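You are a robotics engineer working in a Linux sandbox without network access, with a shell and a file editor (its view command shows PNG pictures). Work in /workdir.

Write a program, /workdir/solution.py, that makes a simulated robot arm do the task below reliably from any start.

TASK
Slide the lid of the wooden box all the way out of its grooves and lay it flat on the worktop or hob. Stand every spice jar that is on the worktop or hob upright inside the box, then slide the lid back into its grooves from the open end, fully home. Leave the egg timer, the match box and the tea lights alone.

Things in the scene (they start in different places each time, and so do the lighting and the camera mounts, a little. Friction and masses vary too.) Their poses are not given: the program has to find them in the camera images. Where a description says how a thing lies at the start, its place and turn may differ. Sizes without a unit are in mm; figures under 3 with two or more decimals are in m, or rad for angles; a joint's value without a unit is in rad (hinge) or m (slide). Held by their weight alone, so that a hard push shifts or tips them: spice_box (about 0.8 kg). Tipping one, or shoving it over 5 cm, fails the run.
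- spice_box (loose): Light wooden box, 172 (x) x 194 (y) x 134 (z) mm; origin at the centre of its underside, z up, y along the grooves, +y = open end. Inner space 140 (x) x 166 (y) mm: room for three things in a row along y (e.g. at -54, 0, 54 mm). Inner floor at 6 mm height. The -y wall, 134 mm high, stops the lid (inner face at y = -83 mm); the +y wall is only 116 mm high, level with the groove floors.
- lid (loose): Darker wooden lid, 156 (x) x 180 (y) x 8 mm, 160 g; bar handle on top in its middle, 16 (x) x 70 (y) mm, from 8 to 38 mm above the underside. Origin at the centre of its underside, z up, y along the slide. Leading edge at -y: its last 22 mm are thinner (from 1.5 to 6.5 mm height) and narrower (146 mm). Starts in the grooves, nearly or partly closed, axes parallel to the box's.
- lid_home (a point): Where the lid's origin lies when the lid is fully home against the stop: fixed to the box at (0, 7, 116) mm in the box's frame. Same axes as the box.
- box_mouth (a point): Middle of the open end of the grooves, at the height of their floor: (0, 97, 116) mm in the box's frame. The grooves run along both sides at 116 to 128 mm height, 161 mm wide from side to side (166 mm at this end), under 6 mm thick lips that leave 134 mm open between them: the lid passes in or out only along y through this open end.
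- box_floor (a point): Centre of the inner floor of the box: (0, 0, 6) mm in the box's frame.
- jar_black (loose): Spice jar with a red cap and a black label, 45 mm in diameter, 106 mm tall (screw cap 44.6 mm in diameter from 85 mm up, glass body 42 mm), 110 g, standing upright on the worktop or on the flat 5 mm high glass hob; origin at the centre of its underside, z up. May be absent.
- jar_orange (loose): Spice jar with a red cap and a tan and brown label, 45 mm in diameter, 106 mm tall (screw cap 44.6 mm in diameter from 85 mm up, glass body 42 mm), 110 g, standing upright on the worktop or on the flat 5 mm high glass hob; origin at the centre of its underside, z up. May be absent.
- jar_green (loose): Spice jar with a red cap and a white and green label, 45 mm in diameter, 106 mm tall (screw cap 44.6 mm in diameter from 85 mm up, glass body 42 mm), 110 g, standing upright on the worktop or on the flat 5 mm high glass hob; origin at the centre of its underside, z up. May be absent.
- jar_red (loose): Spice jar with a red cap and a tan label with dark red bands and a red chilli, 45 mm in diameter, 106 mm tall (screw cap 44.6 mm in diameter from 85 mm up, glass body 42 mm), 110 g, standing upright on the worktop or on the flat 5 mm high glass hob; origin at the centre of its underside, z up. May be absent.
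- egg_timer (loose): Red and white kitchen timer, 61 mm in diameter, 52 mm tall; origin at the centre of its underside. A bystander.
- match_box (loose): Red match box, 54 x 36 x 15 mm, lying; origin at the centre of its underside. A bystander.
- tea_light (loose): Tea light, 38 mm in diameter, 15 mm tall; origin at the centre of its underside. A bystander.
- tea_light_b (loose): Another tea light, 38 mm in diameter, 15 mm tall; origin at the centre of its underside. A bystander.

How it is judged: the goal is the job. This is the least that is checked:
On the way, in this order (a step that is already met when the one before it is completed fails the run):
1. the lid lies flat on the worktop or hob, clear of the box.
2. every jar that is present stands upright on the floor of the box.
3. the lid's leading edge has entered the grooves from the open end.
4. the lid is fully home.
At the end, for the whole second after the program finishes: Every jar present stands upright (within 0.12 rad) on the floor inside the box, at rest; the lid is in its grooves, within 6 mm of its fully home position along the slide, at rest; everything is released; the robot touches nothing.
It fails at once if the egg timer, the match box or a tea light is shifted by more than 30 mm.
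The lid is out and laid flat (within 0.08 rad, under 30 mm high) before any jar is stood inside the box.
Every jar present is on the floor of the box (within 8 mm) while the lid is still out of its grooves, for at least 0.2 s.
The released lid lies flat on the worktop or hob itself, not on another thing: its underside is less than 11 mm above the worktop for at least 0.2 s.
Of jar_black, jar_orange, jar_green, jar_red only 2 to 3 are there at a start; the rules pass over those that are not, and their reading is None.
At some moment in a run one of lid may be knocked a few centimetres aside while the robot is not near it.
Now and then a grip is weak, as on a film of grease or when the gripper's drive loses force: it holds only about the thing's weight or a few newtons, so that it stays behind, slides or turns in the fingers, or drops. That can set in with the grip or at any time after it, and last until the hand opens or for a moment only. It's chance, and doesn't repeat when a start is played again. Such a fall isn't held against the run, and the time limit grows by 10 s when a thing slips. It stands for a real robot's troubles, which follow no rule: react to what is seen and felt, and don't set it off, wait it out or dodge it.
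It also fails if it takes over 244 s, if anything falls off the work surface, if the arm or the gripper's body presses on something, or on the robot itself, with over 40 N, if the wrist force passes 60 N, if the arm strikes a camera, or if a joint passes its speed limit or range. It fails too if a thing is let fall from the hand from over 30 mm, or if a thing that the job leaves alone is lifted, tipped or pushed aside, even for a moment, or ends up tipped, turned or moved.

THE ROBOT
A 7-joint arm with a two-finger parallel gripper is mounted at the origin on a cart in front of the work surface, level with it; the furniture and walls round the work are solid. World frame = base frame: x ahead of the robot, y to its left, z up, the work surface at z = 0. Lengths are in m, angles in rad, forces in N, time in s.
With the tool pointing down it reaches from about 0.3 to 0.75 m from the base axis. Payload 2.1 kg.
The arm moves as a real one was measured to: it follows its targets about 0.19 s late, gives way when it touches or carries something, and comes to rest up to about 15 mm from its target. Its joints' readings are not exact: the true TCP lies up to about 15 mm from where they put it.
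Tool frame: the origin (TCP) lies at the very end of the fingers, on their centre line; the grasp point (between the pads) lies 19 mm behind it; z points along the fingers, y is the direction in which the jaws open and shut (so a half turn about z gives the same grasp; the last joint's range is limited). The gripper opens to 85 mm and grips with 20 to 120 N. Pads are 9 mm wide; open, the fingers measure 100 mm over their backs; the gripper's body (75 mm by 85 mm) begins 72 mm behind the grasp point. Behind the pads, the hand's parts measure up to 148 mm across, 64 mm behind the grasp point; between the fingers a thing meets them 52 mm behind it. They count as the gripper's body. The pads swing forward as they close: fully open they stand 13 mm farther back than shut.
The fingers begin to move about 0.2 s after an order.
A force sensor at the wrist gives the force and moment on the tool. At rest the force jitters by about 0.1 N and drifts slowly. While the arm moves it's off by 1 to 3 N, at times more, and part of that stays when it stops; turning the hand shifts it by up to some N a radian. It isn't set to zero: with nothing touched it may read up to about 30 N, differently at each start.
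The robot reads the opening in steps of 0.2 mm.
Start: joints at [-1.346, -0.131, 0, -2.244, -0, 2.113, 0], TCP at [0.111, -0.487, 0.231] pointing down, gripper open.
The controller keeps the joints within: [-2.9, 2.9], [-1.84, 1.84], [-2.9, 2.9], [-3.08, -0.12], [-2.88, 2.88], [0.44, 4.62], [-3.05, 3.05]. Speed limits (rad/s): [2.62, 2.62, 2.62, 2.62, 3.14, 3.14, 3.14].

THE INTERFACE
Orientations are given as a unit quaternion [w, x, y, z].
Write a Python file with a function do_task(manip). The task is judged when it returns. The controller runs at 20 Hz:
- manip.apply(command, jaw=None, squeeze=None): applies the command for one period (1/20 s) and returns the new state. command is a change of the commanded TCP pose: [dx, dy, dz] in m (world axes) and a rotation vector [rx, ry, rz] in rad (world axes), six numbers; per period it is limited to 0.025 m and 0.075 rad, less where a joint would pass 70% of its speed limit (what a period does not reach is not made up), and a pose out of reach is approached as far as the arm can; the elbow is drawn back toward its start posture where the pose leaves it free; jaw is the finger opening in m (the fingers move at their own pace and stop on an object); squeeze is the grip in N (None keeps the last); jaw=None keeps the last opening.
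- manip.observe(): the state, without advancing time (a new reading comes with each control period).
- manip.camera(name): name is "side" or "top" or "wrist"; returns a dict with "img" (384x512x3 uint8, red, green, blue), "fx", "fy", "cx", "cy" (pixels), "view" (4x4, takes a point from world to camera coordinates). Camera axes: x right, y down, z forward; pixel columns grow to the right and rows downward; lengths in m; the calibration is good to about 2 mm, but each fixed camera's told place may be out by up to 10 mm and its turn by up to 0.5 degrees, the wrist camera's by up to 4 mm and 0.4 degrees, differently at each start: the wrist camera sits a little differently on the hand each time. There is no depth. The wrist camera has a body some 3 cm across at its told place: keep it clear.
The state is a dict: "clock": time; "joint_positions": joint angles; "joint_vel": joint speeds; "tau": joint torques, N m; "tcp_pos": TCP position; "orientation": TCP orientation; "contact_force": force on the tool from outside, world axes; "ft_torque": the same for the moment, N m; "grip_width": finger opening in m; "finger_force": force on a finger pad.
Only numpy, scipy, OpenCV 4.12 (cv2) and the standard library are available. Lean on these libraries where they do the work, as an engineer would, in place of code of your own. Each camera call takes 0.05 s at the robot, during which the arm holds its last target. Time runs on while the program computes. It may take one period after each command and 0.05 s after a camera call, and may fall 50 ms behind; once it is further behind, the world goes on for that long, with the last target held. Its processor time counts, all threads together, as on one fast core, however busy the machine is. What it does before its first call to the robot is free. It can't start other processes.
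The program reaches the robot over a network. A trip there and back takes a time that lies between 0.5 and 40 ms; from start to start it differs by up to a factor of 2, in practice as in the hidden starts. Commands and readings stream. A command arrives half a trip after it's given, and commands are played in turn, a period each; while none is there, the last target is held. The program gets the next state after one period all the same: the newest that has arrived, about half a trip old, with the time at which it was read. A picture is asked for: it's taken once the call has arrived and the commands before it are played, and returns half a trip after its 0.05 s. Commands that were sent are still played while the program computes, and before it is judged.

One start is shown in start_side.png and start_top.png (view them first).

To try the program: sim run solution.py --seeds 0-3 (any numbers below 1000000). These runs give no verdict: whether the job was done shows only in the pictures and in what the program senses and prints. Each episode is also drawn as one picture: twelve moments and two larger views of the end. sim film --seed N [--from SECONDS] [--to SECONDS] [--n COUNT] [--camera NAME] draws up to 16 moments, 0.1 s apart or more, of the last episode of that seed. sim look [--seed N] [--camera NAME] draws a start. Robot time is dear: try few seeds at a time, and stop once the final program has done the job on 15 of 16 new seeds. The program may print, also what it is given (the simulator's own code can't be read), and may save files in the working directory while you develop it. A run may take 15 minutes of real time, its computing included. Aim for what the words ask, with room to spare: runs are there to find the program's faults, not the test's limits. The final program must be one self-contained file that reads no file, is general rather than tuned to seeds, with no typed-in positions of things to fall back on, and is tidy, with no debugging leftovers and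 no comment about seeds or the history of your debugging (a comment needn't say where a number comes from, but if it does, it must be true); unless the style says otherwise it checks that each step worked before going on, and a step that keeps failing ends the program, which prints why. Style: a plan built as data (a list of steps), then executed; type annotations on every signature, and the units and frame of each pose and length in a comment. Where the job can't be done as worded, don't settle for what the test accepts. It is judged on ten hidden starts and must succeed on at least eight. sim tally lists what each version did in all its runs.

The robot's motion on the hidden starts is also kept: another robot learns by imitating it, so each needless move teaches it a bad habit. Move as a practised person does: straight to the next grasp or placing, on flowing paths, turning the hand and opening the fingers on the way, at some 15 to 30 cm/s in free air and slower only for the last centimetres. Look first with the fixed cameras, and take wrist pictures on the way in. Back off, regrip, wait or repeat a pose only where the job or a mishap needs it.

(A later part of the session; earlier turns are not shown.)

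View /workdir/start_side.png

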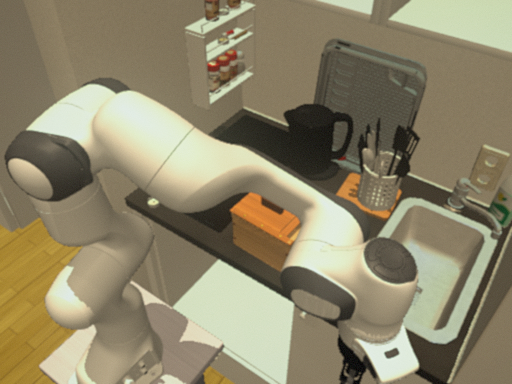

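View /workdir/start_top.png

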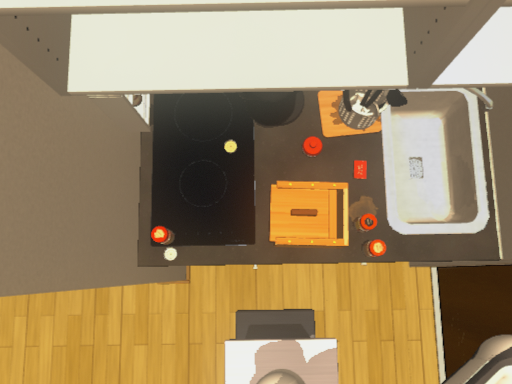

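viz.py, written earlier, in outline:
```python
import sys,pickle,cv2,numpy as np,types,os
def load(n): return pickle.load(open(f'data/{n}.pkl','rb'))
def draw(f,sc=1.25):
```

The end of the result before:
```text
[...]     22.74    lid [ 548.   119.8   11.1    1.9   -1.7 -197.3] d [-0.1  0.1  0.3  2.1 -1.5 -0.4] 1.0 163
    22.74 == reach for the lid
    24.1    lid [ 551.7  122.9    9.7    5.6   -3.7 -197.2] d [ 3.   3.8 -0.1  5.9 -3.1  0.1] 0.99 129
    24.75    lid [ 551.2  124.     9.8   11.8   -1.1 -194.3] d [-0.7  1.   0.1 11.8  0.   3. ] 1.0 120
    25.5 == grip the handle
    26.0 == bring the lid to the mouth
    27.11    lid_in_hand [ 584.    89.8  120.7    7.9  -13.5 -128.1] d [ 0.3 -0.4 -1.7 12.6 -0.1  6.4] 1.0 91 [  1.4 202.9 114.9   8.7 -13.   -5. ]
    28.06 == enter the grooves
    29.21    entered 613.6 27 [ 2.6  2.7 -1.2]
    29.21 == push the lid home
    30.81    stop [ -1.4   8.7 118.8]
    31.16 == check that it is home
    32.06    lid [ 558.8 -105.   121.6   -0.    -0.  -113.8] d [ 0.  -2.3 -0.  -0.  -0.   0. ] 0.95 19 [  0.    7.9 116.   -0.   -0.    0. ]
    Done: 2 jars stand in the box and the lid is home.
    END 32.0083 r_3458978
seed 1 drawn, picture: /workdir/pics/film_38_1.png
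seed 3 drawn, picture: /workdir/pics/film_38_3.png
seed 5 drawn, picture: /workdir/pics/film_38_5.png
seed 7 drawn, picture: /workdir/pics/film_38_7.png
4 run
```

```bash
cd /workdir; python3 - <<'E'
from viz import *
A=load('r_3692292');F=A[2]
print([(f[0],f[1]) for f in F])
top=cv2.resize(A[1][0][2]['img'][:,:,::-1],None,fx=1.25,fy=1.25)
sheet([top,draw(F[0])]+[draw(x) for x in F if x[1] in(3.17,6.37,10.52,35.73,44.31,47.12)]+[draw(x) for x in F if x[1]==41.35][:1]+[draw(x) for x in load('r_3383727')[2] if x[1] in(26.05,30.6)][:2])
E
grep -A8 'seed 1:' out.txt | head -0; grep ' box ' out.txt | cut -c1-150 | head -22
```

View /workdir/pics/v.png

```bash
cd /workdir; sim film --seed 1 --from 0 --to 9 --n 16 --camera top
```

```text
[('box', 2.81), ('lid', 2.81), ('lid', 2.81), ('lid', 2.81), ('lid', 2.81), ('lid', 2.81), ('lid', 2.81), ('lid', 2.81), ('box', 3.17), ('lid', 3.17), ('lid_in_hand', 6.37), ('jar', 10.52), ('jar', 11.18), ('jar', 11.47), ('jar', 12.03), ('jar', 14.63), ('box', 14.63), ('box', 14.63), ('jar', 17.03), ('jar', 18.14), ('jar', 18.89), ('jar', 22.05), ('jar', 22.8), ('jar', 23.2), ('jar', 23.76), ('jar', 26.21), ('box', 26.21), ('jar', 28.47), ('jar', 29.42), ('jar', 30.17), ('jar', 30.57), ('jar', 31.12), ('jar', 33.42), ('box', 33.42), ('jar', 35.73), ('jar', 36.58), ('lid', 36.64), ('lid', 36.64), ('lid', 38.04), ('lid', 38.04), ('lid', 38.89), ('lid_in_hand', 41.35), ('lid_in_hand', 41.35), ('lid_in_hand', 41.7), ('lid_in_hand', 42.15), ('lid_in_hand', 42.15), ('lid_in_hand', 42.51), ('box', 47.12), ('lid', 47.12)]
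    2.81    box [542.7 -54.8   5.3 -12.8  -3.  140.4] d [ 12.1  15.5   5.3 -13.   -2.3  28.2] 0.56 90
    3.17    box [542.2 -52.4   4.7  -3.3  -1.1 111.3] d [ 0.4  0.5 -0.5 -3.4 -0.9 -0.9] 0.54 90
    14.63    box [545.4 -51.6   4.9  -0.7   0.2 104.1] d [ 3.4 -0.3  0.3 -0.7  0.2 -8.1] 0.45 76
    14.63    box [549.7 -90.6   5.6  -0.5  -0.2 106.5] d [  3.3 -39.5   0.9  -0.5  -0.2  -5.7] 0.85 109
    26.21    box [547.7 -92.9   5.8   0.5  -0.7 104.3] d [-2.2 -2.2  0.2  0.5 -0.8 -2.2] 0.85 165
    33.42    box [546.8 -93.8   5.3  -1.6  -0.4 105.8] d [-0.9 -0.8 -0.4 -1.6 -0.3  1.6] 0.74 103
    47.12    box [545.8 -96.6   5.4   0.1  -0.4 138.2] d [-1.2 -2.9  0.1  0.1 -0.4 32.3] 0.85 154
    Done: 3 jars stand in the box and the lid is home.
    2.85    box [ 492.7 -128.8    6.    -9.5   -4.6   17.8] d [ 5.3 -2.2  6.  -9.5 -4.7 23.7] 0.83 145
    3.21    box [ 491.5 -126.7    6.     0.7   -0.5   -4. ] d [ 0.4  0.5  0.3  0.7 -0.5  1.9] 0.76 109
    13.07    box [ 492.4 -126.7    6.2   -0.7    0.5   -6. ] d [ 1.   0.2  0.2 -0.7  0.5 -0.1] 0.66 113
    19.33    box [ 490.1 -129.4    5.5   -6.7    0.2   -4.9] d [-2.3 -2.8 -0.7 -6.7  0.2  1.1] 0.65 104
    30.6    box [ 487.1 -131.8    5.9    0.5   -0.4   28.1] d [-3.  -3.3  0.4  0.5 -0.4 33. ] 0.85 154
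    Done: 2 jars stand in the box and the lid is home.
    2.66    box [524.7 -94.8   6.3  -6.9  -4.4 -83.5] d [10.3 -9.7  6.3 -6.7 -4.8 28.4] 0.88 153
    3.02    box [ 523.8  -93.7    5.5   -4.7   -1.8 -110.8] d [ 0.7  0.4 -0.5 -4.6 -2.1  1.2] 0.76 99
    12.47    box [ 523.9  -92.8    5.9   -1.9    0.2 -113.2] d [ 0.5 -0.1  0.5 -1.9  0.1 -1.3] 0.82 140
    18.79    box [ 522.5  -95.4    5.1   -3.7   -0.1 -114.5] d [-1.1 -3.  -0.8 -3.7 -0.3 -1.3] 0.78 117
    29.77    box [ 523.1  -94.7    5.4   -0.6   -0.3 -114.7] d [ 0.5  0.3  0.3 -0.6 -0.4 -0.2] 0.86 149
    Done: 2 jars stand in the box and the lid is home.
    2.81    box [ 560.5 -113.9    6.6  -14.6   -1.6  -97.3] d [  6.2 -10.1   6.6 -14.5  -2.5  25.1] 0.8 115
    3.17    box [ 559.6 -110.8    5.    -2.1   -0.8 -121.4] d [ 0.4  0.3 -0.9 -2.1 -0.9  1. ] 0.73 82
```

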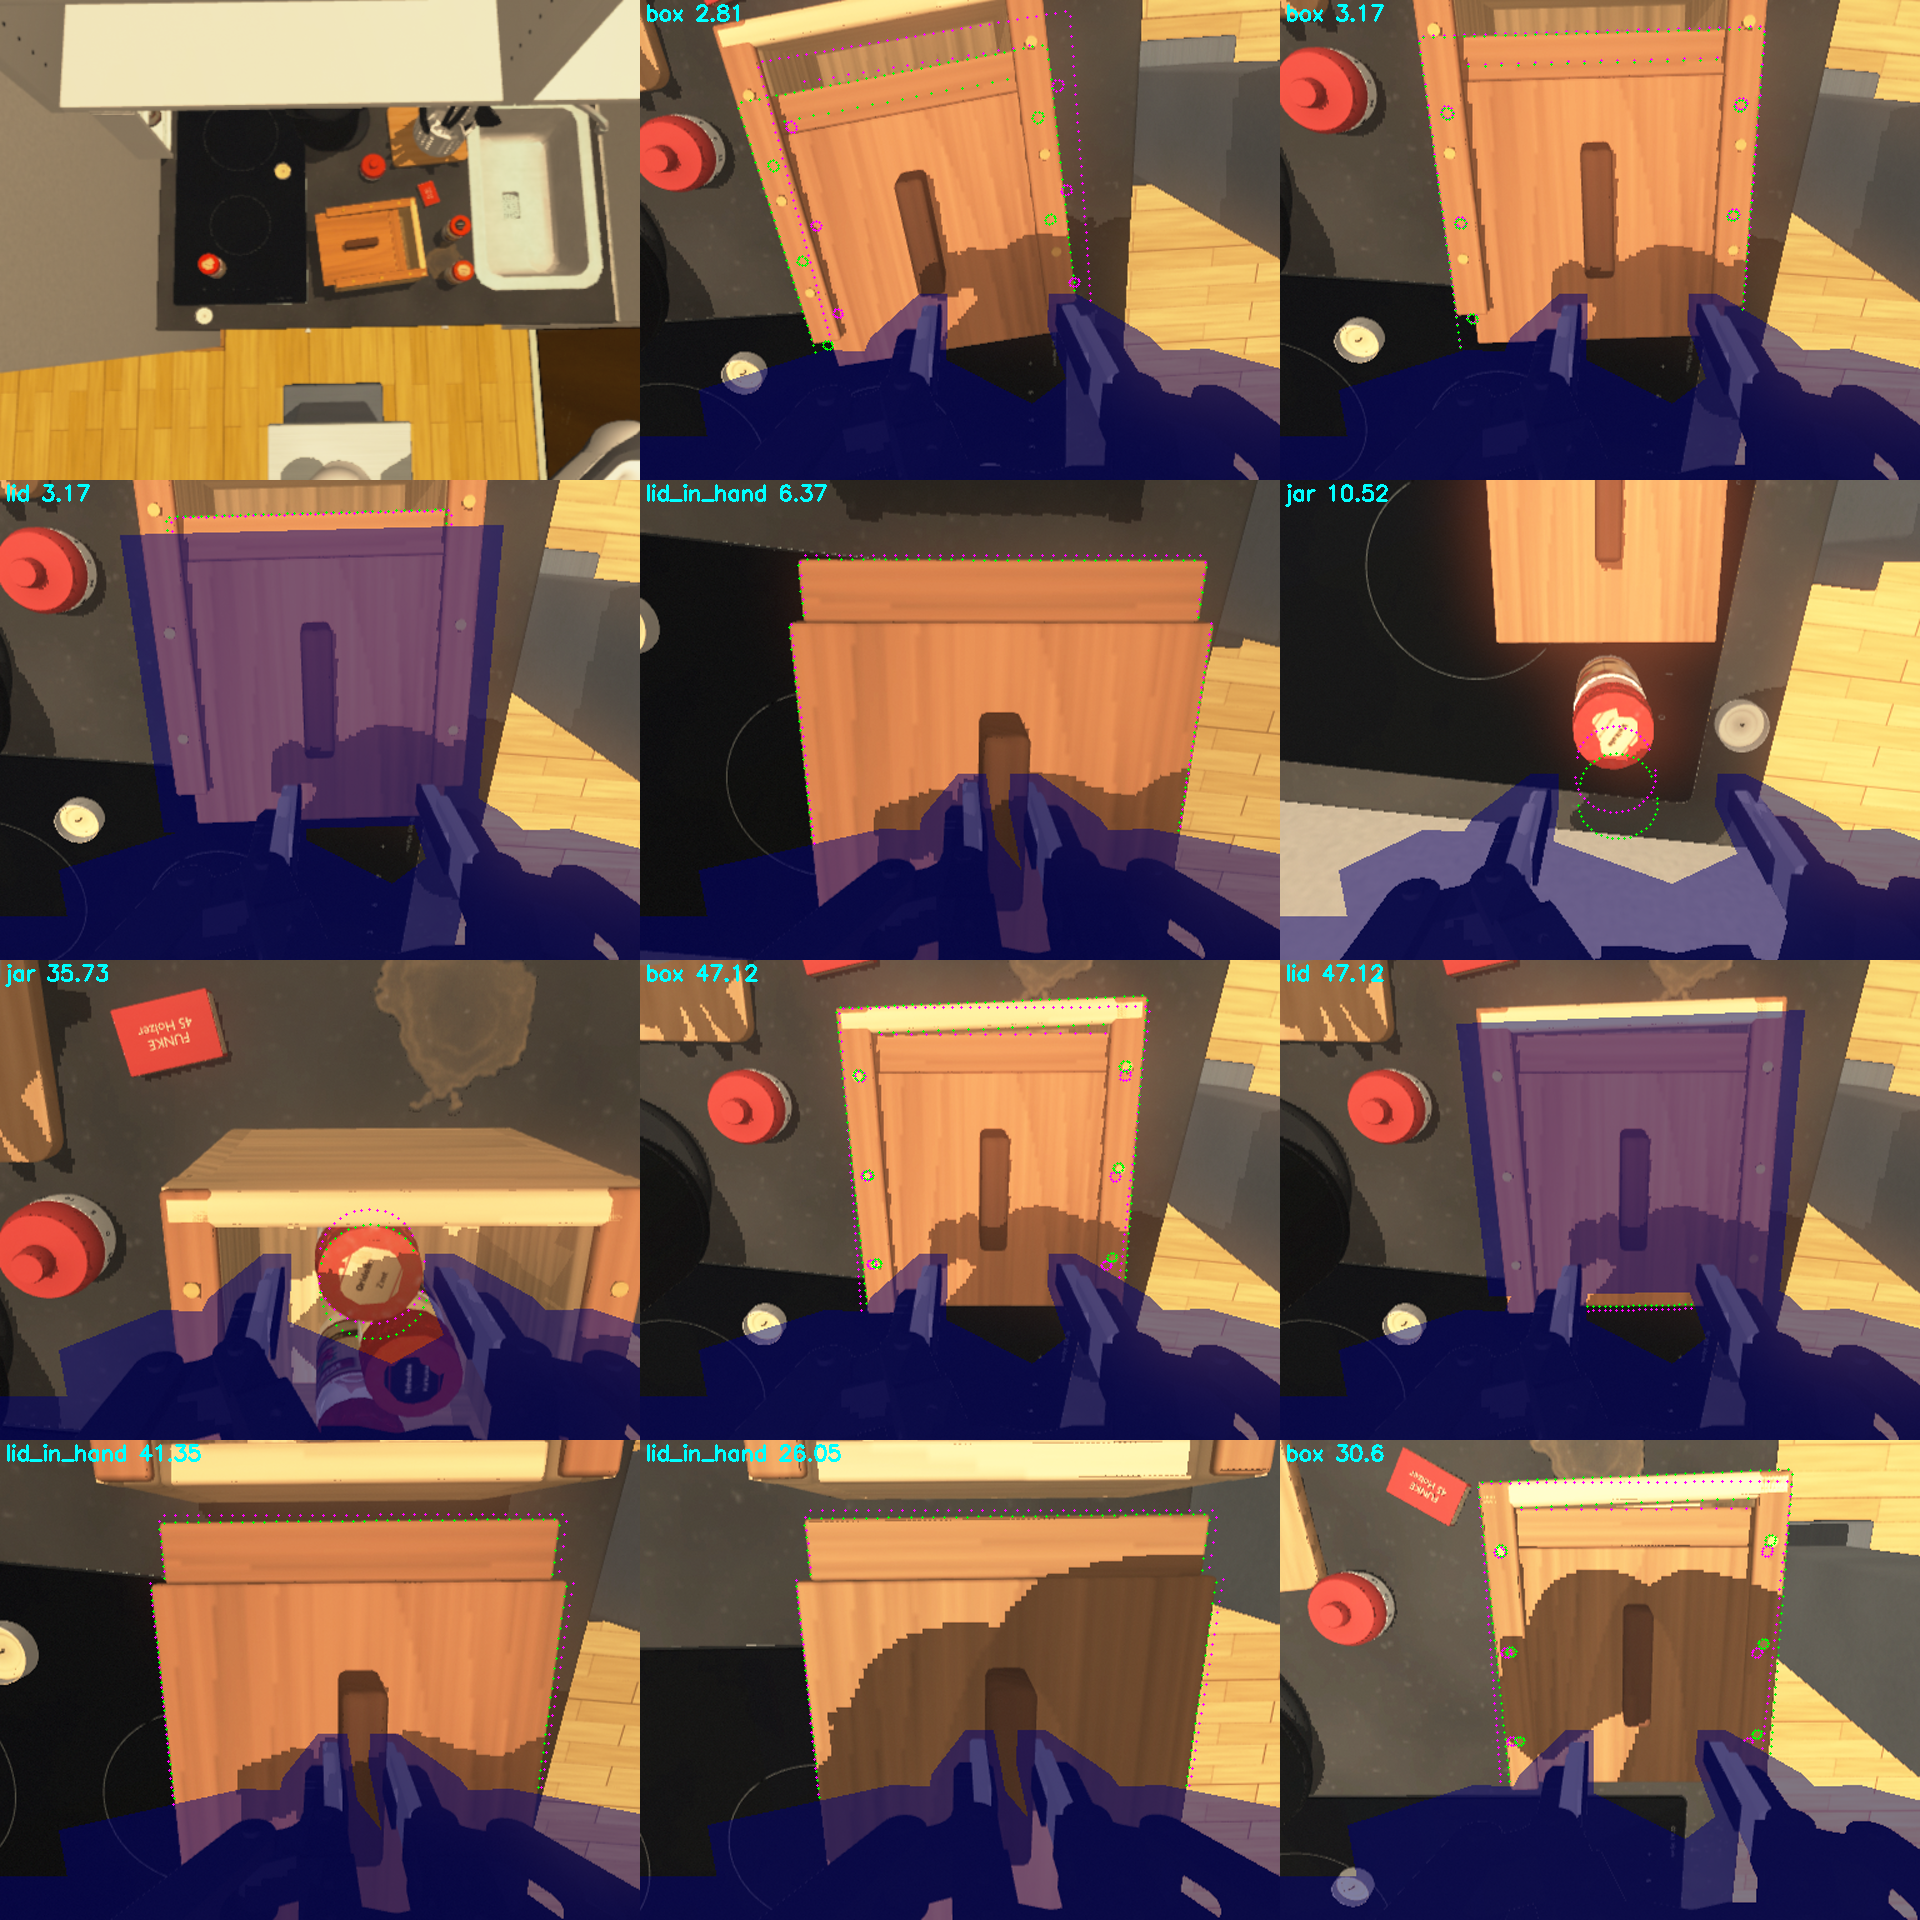

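```text
picture: /workdir/pics/part_0_1.png
```

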